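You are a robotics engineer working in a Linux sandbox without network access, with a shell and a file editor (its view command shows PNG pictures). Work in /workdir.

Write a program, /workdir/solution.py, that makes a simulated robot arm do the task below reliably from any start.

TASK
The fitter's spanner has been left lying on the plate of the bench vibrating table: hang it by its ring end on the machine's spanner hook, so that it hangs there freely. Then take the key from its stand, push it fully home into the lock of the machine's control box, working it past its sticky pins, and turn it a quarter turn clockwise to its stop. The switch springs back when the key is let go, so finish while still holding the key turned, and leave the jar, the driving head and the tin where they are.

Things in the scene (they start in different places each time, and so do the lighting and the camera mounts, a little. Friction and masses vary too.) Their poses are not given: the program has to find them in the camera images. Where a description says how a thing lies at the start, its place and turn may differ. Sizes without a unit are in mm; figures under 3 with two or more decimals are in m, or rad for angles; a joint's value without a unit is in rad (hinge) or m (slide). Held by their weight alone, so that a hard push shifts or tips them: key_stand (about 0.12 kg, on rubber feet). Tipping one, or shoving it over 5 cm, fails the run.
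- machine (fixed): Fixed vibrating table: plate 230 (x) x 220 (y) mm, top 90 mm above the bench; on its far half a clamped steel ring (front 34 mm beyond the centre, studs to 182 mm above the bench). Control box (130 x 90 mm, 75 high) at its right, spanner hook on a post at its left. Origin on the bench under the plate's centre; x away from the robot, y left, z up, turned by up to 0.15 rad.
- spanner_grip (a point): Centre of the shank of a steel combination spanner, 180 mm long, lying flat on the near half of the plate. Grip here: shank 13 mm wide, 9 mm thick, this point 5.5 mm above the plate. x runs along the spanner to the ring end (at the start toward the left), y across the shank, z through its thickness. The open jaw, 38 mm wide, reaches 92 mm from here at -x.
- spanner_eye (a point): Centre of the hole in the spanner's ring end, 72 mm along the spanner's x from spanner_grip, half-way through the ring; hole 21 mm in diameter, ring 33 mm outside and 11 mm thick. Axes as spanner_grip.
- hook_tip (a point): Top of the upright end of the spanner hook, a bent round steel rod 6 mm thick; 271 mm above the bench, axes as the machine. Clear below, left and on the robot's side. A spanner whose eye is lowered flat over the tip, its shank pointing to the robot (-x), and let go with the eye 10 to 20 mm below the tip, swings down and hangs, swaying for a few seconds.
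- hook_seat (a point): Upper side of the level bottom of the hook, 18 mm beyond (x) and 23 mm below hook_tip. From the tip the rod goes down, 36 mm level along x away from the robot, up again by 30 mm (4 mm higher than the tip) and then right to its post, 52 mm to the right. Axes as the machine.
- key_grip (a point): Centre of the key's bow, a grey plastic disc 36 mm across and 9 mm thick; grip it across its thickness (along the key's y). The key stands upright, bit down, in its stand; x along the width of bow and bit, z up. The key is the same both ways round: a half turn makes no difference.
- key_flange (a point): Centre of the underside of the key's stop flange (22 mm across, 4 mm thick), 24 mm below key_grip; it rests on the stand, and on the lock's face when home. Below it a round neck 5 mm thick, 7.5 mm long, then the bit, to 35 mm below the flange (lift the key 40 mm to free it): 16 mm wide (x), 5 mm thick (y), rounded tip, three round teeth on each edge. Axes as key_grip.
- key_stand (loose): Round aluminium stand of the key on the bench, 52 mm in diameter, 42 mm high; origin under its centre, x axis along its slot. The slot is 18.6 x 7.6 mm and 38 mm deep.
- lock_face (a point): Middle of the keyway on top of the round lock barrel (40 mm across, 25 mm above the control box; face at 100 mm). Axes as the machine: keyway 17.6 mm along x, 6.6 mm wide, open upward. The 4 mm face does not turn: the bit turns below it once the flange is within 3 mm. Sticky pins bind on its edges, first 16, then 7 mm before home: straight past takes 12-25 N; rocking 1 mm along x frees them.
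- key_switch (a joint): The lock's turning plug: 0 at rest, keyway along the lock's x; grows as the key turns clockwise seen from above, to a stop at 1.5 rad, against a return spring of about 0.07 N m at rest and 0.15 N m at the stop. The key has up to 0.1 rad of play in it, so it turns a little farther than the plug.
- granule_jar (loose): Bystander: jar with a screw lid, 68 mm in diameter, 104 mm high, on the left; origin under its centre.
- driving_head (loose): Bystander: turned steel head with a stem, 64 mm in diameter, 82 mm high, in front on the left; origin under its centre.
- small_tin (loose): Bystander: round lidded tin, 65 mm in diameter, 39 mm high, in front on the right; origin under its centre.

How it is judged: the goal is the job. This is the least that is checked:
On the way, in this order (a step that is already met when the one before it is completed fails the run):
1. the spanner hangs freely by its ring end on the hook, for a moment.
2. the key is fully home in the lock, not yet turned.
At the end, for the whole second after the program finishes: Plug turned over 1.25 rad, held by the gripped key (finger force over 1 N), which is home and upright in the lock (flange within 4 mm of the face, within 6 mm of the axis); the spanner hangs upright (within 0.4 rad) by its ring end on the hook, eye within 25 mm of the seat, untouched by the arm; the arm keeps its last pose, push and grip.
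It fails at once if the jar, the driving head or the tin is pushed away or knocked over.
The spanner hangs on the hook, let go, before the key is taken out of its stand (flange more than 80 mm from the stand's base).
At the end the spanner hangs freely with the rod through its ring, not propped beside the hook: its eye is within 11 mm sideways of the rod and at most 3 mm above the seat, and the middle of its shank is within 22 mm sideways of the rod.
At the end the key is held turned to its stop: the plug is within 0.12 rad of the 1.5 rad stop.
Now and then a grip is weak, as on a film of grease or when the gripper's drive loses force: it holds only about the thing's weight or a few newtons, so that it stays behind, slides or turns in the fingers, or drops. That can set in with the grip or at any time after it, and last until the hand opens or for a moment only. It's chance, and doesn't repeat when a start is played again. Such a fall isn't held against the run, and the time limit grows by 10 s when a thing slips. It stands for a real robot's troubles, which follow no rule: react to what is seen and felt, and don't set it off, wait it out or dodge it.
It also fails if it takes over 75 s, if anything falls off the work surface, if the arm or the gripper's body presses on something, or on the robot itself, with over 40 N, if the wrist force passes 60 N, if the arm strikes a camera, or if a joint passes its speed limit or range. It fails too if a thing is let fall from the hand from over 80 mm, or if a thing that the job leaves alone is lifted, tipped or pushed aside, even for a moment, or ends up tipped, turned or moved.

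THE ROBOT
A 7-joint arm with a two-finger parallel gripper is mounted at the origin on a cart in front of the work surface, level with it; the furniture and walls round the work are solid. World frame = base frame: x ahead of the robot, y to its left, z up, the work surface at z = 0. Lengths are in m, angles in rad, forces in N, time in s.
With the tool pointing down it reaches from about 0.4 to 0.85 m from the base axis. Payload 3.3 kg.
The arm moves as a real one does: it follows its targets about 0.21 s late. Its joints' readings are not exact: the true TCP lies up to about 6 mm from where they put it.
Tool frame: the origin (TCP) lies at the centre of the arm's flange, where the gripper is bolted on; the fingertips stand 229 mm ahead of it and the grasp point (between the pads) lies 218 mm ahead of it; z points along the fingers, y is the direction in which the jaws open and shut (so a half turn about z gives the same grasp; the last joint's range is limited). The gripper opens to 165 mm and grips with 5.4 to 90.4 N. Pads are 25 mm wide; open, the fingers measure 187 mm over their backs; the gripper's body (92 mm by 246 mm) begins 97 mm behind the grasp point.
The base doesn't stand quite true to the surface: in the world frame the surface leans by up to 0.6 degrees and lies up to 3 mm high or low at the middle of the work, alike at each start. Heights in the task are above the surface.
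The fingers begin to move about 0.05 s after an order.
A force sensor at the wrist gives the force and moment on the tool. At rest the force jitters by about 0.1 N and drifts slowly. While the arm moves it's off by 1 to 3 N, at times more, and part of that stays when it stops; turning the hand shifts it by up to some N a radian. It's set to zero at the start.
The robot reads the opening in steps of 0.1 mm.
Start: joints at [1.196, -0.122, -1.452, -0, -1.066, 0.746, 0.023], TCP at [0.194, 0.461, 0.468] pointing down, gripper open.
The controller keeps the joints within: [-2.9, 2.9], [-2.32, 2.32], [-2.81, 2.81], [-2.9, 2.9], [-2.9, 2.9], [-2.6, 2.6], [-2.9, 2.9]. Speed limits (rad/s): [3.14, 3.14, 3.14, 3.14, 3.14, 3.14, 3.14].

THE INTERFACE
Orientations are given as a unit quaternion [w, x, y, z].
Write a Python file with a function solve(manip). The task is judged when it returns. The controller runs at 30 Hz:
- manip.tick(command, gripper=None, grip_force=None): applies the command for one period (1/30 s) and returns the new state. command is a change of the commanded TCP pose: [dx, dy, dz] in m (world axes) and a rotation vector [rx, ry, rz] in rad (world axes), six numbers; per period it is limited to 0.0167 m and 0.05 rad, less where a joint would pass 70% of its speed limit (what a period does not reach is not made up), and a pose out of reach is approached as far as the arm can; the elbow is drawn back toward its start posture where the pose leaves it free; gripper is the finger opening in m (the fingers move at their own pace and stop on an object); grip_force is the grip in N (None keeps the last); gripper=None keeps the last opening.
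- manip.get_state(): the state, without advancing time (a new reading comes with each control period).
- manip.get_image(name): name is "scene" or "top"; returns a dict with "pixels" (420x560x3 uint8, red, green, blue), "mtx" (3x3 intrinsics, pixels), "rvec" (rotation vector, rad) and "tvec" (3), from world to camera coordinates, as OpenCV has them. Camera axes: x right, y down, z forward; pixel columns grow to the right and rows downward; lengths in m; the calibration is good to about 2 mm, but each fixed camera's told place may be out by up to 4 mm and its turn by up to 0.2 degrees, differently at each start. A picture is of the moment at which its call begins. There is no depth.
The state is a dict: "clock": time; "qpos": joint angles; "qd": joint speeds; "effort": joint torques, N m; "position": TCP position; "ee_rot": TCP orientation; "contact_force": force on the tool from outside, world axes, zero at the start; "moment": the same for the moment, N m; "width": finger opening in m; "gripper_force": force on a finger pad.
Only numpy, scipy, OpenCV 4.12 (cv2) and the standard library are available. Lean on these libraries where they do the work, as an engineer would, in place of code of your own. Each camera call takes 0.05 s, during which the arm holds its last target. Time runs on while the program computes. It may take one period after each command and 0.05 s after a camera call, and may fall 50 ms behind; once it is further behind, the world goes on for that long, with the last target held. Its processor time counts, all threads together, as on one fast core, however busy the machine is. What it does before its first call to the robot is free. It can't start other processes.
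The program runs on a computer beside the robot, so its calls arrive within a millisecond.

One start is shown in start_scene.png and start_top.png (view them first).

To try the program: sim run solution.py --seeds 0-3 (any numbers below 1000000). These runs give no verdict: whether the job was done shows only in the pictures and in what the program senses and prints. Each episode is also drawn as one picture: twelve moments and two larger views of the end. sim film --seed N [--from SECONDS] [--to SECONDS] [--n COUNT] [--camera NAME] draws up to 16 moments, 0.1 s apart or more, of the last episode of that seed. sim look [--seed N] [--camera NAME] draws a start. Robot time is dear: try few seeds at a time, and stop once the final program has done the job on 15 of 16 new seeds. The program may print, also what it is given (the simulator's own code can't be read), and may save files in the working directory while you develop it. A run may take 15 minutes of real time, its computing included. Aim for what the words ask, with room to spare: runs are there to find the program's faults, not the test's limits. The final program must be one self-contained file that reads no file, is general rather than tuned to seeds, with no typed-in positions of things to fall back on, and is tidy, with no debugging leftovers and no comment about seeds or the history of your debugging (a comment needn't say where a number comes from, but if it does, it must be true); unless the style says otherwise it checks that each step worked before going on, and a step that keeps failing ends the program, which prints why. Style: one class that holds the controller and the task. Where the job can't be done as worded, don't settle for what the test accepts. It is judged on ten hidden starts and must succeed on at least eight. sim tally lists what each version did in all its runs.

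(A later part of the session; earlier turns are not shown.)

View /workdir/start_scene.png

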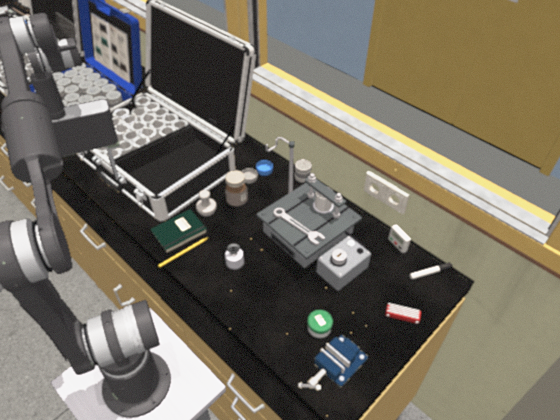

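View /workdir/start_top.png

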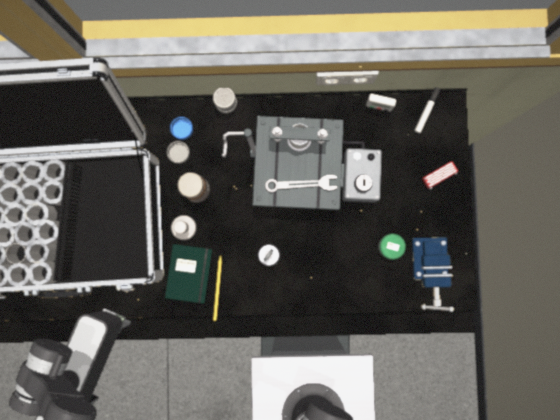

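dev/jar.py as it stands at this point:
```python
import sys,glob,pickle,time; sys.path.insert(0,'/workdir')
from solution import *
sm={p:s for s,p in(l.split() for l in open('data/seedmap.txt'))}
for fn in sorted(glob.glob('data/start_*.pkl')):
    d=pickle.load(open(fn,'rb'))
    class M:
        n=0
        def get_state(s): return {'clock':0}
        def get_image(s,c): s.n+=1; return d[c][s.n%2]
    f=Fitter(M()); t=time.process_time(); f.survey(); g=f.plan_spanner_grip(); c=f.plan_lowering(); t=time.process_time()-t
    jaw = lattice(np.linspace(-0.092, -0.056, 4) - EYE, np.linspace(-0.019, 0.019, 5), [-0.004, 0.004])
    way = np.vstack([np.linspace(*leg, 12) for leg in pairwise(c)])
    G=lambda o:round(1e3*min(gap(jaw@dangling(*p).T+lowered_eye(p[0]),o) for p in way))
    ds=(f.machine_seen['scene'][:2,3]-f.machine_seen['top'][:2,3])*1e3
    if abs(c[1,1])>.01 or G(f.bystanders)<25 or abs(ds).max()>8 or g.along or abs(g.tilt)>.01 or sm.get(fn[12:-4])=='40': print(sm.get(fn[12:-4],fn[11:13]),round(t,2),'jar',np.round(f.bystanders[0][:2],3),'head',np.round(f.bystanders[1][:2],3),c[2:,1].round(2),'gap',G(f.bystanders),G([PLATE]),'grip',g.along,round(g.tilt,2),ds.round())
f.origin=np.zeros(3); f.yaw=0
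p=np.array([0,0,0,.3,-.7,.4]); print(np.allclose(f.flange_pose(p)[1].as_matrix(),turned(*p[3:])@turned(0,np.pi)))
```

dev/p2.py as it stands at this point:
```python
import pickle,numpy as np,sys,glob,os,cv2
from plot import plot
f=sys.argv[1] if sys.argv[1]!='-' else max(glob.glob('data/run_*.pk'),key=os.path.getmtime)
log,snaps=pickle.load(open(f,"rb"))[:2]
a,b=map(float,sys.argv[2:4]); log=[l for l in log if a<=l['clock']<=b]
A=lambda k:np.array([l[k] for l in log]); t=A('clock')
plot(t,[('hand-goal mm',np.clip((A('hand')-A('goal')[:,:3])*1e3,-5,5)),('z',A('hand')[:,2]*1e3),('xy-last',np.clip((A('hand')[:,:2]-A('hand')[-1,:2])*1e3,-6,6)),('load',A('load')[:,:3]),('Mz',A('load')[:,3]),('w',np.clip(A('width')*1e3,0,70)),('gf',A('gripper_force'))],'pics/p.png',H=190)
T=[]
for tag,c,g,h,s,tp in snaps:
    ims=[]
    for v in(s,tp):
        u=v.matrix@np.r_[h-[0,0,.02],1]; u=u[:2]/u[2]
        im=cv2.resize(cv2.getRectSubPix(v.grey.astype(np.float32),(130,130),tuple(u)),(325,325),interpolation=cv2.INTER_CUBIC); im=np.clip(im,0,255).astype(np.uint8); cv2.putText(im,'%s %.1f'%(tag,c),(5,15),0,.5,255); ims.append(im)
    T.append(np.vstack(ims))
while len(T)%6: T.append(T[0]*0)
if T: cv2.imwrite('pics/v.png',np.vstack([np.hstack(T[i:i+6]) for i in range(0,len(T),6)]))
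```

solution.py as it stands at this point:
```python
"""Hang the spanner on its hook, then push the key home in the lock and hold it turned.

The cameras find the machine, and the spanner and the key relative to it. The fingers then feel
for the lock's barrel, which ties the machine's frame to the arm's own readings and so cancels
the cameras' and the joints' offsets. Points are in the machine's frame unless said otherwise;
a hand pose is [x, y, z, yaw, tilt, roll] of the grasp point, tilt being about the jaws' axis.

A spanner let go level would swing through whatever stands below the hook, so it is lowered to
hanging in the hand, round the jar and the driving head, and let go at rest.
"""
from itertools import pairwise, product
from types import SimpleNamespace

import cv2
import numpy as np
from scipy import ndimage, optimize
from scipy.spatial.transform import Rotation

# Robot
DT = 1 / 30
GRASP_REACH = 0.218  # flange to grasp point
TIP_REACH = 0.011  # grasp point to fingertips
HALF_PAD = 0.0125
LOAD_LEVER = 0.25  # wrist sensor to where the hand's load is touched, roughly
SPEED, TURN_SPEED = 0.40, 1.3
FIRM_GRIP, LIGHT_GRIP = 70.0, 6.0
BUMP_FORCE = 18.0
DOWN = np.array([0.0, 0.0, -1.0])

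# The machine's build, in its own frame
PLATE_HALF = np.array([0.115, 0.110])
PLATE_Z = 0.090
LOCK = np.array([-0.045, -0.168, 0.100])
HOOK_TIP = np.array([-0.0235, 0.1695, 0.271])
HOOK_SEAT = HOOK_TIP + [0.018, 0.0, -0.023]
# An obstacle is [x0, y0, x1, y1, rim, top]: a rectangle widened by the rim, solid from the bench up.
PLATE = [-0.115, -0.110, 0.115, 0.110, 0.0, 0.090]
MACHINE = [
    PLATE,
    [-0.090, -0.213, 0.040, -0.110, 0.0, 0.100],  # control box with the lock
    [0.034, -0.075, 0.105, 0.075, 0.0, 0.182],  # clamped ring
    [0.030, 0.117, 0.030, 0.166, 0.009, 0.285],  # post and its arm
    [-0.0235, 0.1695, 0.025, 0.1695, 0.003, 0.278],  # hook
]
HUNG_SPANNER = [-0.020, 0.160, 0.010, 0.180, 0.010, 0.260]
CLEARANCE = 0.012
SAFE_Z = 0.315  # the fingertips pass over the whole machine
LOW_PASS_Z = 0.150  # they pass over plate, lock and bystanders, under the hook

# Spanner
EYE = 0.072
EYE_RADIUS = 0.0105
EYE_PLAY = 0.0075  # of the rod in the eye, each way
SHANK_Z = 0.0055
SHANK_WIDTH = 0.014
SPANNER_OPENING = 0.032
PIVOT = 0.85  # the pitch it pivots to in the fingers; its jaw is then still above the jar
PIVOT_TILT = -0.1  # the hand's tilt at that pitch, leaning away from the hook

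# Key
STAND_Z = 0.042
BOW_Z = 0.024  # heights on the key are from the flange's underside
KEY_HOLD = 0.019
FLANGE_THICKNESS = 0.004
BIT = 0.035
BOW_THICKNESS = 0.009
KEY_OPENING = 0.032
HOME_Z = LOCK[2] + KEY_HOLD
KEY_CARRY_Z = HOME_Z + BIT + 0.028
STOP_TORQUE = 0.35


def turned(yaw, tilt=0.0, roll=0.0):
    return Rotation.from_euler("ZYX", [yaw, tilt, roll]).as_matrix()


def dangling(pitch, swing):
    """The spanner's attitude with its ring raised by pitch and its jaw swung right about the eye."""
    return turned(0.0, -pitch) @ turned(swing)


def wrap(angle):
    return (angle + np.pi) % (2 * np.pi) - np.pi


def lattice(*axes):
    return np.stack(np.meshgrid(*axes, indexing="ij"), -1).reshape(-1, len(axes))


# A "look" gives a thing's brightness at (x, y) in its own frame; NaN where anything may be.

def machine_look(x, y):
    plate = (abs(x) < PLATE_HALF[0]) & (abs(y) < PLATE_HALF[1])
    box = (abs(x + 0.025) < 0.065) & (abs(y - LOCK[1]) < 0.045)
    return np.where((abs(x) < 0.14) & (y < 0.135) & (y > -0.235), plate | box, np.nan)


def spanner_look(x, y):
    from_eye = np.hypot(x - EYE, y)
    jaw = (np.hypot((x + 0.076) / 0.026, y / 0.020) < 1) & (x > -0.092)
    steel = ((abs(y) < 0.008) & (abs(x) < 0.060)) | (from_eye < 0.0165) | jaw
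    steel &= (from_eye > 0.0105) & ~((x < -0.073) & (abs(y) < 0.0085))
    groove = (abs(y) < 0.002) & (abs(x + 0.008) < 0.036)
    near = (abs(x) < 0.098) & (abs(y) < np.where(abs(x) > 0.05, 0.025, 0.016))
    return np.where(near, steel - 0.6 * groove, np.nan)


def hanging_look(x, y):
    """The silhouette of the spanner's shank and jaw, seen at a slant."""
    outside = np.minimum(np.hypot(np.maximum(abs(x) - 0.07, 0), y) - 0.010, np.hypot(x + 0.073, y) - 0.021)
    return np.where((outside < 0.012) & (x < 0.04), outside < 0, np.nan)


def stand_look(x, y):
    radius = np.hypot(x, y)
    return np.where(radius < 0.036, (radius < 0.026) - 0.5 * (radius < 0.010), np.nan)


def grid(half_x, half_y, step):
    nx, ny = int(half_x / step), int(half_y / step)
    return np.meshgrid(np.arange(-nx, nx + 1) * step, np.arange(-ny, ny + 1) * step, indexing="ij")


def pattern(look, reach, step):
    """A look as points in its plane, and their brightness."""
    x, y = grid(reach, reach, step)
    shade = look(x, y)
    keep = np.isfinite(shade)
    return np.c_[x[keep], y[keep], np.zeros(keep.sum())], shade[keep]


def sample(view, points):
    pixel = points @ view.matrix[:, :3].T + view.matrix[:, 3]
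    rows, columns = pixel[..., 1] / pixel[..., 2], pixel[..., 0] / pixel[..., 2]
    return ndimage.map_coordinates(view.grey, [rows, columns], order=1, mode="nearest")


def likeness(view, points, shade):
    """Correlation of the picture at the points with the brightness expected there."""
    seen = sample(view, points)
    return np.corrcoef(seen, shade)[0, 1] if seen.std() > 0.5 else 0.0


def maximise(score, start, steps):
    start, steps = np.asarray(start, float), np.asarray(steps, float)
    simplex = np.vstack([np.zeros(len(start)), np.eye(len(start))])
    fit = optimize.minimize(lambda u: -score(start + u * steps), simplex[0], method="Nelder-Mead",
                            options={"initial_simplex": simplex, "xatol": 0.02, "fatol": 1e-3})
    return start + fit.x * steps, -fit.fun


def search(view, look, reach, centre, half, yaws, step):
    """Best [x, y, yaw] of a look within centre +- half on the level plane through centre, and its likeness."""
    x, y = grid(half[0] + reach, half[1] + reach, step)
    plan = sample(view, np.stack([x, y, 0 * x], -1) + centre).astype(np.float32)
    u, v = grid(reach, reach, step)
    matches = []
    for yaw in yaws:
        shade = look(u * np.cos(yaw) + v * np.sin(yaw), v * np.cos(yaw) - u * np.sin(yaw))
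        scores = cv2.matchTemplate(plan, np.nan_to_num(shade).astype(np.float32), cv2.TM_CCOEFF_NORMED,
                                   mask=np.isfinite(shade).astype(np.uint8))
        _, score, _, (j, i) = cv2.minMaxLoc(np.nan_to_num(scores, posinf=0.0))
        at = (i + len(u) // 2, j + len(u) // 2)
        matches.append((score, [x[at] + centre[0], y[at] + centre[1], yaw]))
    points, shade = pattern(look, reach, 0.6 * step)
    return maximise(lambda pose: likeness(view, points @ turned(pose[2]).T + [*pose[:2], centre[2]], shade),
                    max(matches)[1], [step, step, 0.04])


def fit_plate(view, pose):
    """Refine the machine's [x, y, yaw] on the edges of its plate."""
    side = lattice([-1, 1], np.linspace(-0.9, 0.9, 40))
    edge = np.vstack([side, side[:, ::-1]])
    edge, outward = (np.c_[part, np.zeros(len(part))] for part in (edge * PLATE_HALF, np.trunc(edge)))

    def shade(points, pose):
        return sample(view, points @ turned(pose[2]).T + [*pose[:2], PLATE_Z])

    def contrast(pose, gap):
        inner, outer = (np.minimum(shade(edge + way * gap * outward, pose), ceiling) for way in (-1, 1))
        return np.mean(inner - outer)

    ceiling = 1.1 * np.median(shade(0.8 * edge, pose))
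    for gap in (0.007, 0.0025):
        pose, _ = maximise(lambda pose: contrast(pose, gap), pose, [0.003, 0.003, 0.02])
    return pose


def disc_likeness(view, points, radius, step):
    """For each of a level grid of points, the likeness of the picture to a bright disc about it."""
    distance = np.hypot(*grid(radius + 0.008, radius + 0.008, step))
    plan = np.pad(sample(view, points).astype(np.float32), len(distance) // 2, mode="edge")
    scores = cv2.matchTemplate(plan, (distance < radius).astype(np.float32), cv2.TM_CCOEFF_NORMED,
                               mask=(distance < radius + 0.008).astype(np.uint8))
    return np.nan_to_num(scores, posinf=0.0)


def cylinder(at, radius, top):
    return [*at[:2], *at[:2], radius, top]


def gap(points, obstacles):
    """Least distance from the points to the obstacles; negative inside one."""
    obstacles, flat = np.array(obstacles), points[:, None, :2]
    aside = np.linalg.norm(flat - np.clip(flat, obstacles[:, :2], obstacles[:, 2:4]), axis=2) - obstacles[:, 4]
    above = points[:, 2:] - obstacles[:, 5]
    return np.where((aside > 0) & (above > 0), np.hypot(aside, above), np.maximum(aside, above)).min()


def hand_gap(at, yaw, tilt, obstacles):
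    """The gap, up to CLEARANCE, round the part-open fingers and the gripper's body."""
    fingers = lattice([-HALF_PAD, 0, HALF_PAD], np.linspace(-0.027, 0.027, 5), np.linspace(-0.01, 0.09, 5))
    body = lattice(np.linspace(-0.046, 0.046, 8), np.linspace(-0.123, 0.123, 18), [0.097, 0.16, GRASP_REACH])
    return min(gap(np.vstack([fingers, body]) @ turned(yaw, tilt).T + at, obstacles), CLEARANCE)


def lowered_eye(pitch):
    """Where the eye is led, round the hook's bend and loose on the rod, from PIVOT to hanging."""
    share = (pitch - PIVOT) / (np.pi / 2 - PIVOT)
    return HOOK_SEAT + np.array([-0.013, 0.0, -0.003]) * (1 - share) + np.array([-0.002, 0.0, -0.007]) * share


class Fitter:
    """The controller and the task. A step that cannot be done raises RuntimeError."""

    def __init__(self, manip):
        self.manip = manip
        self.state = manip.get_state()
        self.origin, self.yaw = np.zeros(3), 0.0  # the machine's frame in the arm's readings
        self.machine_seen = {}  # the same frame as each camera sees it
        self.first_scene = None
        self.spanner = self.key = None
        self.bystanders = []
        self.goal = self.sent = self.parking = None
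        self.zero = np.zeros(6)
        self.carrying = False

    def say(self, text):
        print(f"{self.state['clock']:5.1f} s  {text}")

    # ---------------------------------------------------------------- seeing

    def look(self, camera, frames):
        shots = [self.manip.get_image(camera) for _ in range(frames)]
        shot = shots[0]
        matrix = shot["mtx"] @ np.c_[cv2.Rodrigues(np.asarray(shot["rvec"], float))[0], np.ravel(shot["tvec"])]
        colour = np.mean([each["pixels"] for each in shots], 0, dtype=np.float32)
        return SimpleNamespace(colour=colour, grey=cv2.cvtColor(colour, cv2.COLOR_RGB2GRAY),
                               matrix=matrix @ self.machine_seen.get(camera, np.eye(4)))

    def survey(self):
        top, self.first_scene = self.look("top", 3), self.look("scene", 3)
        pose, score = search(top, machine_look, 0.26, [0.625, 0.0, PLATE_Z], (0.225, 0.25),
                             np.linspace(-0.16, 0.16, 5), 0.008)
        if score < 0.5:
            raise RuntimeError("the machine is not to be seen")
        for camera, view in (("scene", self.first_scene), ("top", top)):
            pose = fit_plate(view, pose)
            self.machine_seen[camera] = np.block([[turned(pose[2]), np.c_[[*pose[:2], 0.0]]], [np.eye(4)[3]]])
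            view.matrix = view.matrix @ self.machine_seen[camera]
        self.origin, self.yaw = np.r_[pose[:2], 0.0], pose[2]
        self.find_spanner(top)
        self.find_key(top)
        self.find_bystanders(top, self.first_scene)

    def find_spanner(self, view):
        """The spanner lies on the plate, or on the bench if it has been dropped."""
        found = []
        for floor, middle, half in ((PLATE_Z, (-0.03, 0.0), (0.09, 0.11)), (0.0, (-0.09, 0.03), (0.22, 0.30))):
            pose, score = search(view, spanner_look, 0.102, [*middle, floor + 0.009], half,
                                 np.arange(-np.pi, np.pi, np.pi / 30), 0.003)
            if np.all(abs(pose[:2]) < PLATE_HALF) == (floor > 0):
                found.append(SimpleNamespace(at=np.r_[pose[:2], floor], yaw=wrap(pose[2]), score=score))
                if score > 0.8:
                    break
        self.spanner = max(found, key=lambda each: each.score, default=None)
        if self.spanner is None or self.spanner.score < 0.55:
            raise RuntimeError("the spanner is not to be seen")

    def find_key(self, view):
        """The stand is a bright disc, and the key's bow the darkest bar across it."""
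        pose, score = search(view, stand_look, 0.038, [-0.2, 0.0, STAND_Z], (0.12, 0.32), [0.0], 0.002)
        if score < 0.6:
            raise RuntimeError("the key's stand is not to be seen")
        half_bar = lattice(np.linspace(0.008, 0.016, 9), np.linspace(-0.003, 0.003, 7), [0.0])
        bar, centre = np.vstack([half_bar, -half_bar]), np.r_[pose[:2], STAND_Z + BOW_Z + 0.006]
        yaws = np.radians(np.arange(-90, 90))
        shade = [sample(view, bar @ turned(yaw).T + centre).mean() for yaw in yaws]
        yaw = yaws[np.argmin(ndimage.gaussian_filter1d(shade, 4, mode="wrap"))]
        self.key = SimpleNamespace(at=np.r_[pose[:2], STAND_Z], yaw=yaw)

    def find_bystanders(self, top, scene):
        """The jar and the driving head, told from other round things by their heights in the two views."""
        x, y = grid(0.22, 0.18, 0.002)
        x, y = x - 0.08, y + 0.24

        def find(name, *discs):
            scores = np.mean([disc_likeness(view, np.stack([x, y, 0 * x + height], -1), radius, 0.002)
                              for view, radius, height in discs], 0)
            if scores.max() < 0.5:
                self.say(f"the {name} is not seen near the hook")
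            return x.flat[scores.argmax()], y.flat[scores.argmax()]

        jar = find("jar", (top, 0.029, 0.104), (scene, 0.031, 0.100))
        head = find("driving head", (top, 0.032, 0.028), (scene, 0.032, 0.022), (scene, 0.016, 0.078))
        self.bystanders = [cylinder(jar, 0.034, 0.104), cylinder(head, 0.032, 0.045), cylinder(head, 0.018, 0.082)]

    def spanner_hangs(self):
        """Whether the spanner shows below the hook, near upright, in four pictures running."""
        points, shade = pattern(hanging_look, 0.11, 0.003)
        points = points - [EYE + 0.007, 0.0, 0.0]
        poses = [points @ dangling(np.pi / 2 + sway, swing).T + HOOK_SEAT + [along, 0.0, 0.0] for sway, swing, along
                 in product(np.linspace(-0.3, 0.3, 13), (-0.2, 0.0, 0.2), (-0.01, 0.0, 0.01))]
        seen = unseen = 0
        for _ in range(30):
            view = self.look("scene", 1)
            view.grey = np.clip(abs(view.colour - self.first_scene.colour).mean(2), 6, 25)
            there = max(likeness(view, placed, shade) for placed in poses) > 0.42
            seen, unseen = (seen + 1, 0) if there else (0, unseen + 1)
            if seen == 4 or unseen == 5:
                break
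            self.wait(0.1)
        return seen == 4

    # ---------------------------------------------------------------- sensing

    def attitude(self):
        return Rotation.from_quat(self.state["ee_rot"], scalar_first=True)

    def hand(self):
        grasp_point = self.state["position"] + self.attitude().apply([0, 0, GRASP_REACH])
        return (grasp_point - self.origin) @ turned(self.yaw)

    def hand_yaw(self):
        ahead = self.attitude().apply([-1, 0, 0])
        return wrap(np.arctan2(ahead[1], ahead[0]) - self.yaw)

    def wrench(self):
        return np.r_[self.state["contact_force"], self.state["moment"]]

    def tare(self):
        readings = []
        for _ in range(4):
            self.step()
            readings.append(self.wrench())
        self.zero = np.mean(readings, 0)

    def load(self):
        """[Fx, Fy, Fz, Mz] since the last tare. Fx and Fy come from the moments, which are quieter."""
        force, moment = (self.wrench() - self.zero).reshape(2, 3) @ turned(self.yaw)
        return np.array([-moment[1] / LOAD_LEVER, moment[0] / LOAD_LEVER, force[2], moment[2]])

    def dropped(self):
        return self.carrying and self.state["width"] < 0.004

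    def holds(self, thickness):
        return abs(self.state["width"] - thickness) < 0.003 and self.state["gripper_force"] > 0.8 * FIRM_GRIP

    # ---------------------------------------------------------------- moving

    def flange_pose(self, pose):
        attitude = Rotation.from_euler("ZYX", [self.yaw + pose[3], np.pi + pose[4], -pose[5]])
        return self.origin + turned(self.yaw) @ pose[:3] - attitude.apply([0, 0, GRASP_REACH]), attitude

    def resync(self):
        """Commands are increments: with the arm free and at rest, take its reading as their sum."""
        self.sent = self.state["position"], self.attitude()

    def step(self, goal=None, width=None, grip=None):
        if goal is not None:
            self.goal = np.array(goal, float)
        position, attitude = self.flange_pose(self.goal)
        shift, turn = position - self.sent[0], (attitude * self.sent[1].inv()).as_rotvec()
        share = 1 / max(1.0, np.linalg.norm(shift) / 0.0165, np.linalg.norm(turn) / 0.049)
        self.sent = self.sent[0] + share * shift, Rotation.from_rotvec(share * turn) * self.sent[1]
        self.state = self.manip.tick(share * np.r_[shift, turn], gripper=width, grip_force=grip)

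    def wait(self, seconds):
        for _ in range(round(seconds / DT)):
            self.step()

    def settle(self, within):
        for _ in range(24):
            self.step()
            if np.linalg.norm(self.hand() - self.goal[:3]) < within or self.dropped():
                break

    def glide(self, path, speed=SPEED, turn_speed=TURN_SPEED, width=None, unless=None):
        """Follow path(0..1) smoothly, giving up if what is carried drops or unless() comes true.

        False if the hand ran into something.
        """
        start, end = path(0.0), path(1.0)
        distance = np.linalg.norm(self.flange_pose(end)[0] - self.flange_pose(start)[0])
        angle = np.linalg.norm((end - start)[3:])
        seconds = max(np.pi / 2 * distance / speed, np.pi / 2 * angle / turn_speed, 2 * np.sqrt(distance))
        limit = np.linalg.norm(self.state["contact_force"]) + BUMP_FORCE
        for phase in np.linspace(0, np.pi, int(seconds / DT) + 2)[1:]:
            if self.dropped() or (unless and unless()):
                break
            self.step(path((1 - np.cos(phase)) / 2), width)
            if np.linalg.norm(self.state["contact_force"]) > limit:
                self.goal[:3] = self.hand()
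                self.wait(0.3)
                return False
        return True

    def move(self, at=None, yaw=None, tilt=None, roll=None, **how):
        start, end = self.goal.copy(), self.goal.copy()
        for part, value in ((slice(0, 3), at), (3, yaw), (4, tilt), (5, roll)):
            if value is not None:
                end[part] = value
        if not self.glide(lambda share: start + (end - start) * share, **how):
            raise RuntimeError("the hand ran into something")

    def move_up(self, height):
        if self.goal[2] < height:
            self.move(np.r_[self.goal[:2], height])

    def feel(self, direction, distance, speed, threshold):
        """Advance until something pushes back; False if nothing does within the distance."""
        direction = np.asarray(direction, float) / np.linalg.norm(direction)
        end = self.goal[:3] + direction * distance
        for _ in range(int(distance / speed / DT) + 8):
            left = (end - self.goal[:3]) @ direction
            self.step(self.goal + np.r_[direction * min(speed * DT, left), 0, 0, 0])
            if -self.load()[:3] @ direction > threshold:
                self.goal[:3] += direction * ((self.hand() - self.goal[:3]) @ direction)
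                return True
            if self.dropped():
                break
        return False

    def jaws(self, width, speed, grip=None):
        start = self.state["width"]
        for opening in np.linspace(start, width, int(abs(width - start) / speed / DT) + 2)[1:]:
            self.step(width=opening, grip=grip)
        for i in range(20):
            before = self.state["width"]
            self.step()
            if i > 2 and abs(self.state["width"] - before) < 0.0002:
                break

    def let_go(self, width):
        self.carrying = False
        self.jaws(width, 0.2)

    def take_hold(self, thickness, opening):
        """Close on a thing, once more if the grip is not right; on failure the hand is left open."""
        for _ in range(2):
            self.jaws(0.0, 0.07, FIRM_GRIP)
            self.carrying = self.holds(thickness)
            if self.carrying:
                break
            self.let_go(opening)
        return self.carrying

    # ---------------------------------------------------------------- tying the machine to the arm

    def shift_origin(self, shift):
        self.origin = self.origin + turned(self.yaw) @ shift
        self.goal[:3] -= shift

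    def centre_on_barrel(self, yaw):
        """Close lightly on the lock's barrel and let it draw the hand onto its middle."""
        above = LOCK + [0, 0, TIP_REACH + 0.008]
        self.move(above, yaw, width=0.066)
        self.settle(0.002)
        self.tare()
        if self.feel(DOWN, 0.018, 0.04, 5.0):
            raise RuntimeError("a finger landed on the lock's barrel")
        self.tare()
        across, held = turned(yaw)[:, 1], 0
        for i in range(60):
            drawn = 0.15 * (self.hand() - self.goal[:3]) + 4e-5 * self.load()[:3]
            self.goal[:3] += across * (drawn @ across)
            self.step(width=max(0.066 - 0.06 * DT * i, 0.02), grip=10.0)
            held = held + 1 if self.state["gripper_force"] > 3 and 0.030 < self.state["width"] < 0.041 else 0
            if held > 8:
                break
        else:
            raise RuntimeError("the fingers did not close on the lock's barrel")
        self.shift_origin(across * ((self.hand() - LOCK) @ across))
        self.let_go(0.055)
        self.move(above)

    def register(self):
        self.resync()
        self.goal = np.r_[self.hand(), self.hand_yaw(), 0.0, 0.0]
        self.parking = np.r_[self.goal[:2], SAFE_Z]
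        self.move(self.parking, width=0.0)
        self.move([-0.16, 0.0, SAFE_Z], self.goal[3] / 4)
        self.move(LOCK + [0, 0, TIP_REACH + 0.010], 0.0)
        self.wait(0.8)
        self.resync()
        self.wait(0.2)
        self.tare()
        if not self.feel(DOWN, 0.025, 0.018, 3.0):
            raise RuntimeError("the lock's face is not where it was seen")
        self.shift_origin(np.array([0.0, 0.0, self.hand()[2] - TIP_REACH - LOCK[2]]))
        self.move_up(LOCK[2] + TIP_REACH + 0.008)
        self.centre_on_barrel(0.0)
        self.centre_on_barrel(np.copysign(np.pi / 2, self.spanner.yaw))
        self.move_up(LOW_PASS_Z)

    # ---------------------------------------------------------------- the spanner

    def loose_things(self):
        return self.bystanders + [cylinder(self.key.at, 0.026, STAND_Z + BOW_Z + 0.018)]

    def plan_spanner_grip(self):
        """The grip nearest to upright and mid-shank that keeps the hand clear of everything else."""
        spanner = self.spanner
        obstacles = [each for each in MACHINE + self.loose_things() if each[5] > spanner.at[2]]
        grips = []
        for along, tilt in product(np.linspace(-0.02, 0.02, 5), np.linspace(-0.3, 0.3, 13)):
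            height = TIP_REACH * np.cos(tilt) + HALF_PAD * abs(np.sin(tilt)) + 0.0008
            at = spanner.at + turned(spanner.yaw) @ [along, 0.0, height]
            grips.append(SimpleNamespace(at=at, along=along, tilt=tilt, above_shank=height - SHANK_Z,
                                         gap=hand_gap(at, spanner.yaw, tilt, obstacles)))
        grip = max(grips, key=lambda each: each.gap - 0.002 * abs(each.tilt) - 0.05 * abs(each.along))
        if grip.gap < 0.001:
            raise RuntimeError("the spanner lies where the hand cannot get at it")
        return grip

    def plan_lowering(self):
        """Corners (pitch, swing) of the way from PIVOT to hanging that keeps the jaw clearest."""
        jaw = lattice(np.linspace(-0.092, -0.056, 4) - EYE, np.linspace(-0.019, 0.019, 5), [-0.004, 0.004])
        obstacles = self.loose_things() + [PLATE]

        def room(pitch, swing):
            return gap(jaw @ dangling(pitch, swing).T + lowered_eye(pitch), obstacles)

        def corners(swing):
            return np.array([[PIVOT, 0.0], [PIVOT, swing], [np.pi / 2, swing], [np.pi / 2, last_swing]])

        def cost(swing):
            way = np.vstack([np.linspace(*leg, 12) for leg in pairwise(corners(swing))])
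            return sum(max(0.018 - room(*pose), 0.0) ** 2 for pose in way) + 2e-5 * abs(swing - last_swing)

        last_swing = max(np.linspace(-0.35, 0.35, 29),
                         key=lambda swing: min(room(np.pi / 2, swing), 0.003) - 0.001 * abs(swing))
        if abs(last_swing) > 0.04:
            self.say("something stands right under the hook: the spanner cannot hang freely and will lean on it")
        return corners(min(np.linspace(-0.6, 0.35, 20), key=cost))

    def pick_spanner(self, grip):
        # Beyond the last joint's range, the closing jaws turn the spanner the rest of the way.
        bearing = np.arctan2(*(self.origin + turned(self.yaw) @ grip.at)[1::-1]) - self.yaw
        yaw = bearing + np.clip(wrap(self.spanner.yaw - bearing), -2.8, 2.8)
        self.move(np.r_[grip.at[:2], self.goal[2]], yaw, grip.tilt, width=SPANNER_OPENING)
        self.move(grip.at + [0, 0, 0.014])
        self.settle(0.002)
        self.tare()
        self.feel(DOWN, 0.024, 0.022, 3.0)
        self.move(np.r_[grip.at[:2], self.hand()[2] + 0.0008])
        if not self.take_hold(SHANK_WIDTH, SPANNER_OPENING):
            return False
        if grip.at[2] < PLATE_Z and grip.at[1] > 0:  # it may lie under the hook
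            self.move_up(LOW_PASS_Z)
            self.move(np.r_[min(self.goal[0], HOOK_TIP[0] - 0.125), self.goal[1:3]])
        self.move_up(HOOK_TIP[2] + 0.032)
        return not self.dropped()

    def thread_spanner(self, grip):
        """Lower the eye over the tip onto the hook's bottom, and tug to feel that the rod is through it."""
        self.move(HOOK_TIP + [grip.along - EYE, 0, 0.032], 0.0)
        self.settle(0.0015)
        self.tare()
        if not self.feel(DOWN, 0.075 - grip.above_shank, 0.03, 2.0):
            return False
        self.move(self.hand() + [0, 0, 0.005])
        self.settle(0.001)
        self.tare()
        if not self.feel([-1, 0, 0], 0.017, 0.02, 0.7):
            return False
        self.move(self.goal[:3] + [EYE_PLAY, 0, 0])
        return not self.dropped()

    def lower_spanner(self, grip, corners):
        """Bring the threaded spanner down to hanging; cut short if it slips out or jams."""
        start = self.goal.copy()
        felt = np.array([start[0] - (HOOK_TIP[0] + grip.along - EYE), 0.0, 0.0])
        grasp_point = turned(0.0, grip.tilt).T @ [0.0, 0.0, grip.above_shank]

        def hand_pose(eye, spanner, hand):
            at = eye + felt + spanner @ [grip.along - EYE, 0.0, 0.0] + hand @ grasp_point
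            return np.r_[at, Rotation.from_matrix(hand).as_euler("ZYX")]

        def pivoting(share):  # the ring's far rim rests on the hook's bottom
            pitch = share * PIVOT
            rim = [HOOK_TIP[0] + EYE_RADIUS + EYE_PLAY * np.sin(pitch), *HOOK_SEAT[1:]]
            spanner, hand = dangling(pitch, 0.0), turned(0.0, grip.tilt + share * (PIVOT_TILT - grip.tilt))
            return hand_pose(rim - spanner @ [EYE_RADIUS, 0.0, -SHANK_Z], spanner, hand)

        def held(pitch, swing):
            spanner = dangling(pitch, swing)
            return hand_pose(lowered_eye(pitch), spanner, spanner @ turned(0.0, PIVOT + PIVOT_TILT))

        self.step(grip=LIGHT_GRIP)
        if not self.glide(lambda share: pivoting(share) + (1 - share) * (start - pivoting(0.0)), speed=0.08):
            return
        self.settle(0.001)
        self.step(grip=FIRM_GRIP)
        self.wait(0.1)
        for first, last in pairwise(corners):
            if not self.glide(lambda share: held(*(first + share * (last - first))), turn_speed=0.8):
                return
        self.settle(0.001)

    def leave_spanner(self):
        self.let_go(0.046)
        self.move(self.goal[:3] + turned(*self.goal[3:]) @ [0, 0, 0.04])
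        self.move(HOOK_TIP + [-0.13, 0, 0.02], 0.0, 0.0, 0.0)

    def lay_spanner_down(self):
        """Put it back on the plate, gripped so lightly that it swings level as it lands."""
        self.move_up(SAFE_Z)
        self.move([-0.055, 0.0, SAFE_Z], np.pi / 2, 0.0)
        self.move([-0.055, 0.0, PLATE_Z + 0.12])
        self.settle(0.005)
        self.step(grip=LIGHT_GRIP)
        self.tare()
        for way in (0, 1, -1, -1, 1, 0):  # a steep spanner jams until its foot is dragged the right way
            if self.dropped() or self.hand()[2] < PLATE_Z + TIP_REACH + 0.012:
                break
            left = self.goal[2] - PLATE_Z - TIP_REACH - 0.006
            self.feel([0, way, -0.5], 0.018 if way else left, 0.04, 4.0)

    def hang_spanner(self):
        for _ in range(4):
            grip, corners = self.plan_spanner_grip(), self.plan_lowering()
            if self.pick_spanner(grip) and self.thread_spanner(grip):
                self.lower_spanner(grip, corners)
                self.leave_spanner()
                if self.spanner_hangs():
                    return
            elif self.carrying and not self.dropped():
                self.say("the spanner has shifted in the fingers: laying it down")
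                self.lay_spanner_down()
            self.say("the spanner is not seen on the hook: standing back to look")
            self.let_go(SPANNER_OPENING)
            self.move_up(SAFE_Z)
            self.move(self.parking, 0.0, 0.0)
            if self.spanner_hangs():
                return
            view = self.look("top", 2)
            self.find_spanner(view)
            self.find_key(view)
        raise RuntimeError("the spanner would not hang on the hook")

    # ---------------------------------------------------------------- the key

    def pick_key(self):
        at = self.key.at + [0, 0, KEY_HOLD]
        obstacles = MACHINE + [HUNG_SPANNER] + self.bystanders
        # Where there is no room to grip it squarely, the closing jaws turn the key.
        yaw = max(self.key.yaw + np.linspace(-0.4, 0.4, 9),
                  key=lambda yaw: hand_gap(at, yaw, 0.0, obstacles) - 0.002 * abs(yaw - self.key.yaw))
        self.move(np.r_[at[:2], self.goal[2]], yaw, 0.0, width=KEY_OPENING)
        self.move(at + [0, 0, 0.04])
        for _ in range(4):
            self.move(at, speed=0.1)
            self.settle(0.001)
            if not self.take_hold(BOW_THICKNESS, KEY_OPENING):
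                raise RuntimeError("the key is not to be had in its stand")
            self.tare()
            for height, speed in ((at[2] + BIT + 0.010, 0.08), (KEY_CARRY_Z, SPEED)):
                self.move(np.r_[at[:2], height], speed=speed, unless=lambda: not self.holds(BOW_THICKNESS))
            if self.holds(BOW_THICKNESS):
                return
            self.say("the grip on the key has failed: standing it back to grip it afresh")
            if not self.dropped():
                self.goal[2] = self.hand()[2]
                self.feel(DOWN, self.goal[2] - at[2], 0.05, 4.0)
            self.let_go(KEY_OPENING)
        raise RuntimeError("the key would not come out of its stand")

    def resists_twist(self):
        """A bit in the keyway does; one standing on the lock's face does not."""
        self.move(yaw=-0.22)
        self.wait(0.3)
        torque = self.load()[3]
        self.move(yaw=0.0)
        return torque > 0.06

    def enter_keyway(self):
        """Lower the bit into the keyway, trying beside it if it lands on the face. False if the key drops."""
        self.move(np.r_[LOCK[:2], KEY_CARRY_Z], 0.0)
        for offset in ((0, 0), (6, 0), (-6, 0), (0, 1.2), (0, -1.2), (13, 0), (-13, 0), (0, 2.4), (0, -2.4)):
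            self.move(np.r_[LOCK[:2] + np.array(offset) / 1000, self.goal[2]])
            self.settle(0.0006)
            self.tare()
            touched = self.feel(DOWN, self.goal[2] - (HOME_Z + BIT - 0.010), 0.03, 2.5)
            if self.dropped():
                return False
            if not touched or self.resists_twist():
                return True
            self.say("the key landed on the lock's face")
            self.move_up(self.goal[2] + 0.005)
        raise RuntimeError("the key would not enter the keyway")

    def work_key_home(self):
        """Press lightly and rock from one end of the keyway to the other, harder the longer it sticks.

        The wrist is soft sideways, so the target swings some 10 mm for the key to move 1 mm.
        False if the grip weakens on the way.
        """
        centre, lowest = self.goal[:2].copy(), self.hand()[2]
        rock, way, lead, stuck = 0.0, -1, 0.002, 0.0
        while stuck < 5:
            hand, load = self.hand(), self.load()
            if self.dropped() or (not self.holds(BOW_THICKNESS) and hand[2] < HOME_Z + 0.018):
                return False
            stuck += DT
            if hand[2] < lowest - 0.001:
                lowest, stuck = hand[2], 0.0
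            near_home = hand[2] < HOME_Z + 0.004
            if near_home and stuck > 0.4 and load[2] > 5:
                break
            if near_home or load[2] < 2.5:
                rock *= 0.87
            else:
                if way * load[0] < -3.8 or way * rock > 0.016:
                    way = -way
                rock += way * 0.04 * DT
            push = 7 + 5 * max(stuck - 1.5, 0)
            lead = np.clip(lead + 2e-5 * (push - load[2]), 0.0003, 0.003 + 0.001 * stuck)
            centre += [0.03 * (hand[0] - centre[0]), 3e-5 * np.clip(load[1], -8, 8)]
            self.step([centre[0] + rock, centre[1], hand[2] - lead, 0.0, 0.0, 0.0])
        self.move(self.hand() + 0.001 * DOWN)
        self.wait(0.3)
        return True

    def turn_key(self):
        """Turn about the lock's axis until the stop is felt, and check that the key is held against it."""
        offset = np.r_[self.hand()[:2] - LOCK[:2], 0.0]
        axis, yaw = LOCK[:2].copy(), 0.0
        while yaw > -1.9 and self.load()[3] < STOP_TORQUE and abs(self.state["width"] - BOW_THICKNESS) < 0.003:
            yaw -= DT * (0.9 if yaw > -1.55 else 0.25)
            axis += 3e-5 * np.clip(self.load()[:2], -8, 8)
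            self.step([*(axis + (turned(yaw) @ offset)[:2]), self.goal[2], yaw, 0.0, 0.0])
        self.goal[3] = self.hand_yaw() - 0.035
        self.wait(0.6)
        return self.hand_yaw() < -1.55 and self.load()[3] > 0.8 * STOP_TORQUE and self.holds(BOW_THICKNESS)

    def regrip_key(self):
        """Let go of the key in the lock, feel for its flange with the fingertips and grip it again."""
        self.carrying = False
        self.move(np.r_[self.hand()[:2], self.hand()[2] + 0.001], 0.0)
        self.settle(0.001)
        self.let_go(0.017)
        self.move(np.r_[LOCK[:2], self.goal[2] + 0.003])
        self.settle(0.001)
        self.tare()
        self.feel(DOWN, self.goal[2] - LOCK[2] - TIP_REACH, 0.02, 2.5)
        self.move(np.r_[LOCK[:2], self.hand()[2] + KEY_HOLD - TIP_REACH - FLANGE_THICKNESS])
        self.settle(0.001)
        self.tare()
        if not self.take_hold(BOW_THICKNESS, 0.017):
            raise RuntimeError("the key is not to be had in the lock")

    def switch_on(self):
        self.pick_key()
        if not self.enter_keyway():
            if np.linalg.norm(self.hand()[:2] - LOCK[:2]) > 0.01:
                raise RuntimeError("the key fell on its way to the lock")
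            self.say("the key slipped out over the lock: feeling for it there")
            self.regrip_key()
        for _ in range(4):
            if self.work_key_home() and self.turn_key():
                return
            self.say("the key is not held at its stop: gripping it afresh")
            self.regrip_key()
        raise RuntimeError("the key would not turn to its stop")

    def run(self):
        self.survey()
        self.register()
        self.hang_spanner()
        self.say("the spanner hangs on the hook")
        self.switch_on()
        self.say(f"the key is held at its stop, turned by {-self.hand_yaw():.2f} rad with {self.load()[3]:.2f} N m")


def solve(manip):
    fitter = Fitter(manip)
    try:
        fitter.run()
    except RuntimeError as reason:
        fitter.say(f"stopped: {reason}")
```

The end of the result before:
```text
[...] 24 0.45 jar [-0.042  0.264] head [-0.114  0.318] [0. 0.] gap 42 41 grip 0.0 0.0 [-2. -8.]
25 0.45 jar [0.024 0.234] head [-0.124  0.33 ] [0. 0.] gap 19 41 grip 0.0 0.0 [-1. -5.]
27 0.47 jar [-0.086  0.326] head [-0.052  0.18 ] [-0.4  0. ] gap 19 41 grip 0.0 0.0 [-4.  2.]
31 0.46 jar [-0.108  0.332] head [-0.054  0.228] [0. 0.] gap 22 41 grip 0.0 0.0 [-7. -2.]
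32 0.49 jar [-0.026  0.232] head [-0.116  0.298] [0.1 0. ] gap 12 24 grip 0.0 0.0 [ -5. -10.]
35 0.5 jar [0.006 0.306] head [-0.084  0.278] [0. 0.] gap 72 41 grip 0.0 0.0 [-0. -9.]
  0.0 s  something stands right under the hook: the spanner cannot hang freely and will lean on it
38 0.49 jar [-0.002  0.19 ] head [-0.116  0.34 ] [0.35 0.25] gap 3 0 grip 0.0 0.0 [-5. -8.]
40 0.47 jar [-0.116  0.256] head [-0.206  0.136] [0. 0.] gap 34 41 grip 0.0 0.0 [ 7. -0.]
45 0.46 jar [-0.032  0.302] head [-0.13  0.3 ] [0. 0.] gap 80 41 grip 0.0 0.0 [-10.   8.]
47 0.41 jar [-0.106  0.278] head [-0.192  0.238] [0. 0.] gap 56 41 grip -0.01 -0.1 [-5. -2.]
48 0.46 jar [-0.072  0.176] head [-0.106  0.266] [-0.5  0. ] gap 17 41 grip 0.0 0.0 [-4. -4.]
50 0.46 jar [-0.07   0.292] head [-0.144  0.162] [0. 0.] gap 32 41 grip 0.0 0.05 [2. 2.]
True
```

```bash
cd /workdir; python3 - <<'E'
s=open('solution.py').read()
a='''            way = np.vstack([np.linspace(*leg, 12) for leg in pairwise(corners(swing))])
'''
assert a in s
s=s.replace(a,'''            way = np.vstack([np.linspace(first, last, int(np.linalg.norm(last - first) / 0.04) + 1)
                             for first, last in pairwise(corners(swing))])
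''').replace("something stands right under the hook: the spanner cannot hang freely and will lean on it","something stands under the hook: the spanner cannot hang clear of it and may lean on it")
open('solution.py','w').write(s)
E
python3 dev/jar.py | cut -c1-110 | head -12; sim run dev/run.py --seeds 15 | cut -c1-150; python3 dev/p2.py - 21 36; sim film --seed 15 --from 23.5 --to 33 --n 16 --camera scene; sim tally | tail -2
```

View /workdir/pics/p.png

```text
0_ 0.42 jar [-0.074  0.272] head [-0.074  0.16 ] [-0.2  0. ] gap 9 41 grip 0.0 0.0 [ 4. -5.]
11 0.41 jar [-0.068  0.27 ] head [-0.168  0.282] [0. 0.] gap 48 41 grip -0.01 -0.1 [-0. -1.]
7_ 0.4 jar [-0.048  0.224] head [-0.158  0.246] [0.1 0. ] gap 16 24 grip 0.0 0.0 [-5. -2.]
  0.0 s  something stands under the hook: the spanner cannot hang clear of it and may lean on it
9_ 0.4 jar [0.002 0.22 ] head [-0.092  0.244] [0.15 0.05] gap 5 16 grip 0.0 0.0 [5. 0.]
15 0.39 jar [-0.068  0.182] head [-0.112  0.272] [-0.55  0.  ] gap 19 41 grip 0.0 0.0 [ 2. -5.]
18 0.4 jar [-0.108  0.254] head [-0.034  0.168] [-0.6  0. ] gap 5 41 grip 0.0 0.0 [ 0. -7.]
19 0.41 jar [-0.13   0.246] head [-0.18   0.164] [0. 0.] gap 27 41 grip 0.0 0.0 [-9. -7.]
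23 0.4 jar [-0.064  0.24 ] head [-0.18   0.244] [0. 0.] gap 18 41 grip 0.0 0.0 [-2.  3.]
24 0.41 jar [-0.042  0.264] head [-0.114  0.318] [0. 0.] gap 42 41 grip 0.0 0.0 [-2. -8.]
25 0.4 jar [0.024 0.234] head [-0.124  0.33 ] [0. 0.] gap 19 41 grip 0.0 0.0 [-1. -5.]
27 0.4 jar [-0.086  0.326] head [-0.052  0.18 ] [-0.4  0. ] gap 19 41 grip 0.0 0.0 [-4.  2.]
seed 15: ran (52.96 s, 0.29 s of it while the program computed)
  peaks (forces smoothed over 0.04 s; joint_speed as a share of its limit): {'wrist_N': 18.78, 'joint_speed': 0.4}
  printed:
      0.0 s    namespace(at=array([-0.02944537, -0.01218985,  0.09      ]), yaw=np.float64(-1.4646439732534033), score=np.float64(0.9047274697063707))
     14.1 s    plan_spanner_grip (np.float64(0.0), np.float64(0.0), 0.012) [ -44.9 -168.1  132.9] load [ 0.  -0.  -0.4  0. ]
     18.4 s    pick_spanner True [-27.8 -11.7 274. ] load [ 0.  -0.  -0.4 -0. ]
     23.7 s    thread_spanner True [-102.5  169.6  262.2] load [2.1 0.2 0.6 0. ]
     30.1 s    lower_spanner None [-11.7 170.3 172.9] load [-5.8 -0.2  0.4  0. ]
     32.3 s    spanner_hangs True [-153.7  169.3  290.4] load [-0.   0.   1.2  0. ]
     32.3 s  the spanner hangs on the hook
     37.2 s    pick_key None [-173.8  179.9  159. ] load [ 0.   0.2 -1.7  0. ]
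     40.9 s    enter_keyway True [ -44.6 -168.2  144.8] load [1.1 0.  0.4 0. ]
     48.7 s    work_key_home True [ -42.4 -168.2  120.3] load [-0.  -0.5  7.9 -0. ]
     51.7 s    turn_key True [ -45.  -169.8  120.3] load [ 0.3 -0.3  7.7  0.6]
     51.7 s  the key is held at its stop, turned by 1.69 rad with 0.59 N m
    /workdir/data/run_2664.pk
seed 15 drawn, picture: /workdir/pics/film_85_15.png
1 run
picture: /workdir/pics/part_8_15.png
version 15, dev/run.py: 1 runs, on seeds 15; peak wrist force 19 N, highest fall 1 mm, largest shift of a thing to be left alone 1 mm
The program as it stands hasn't run.
```

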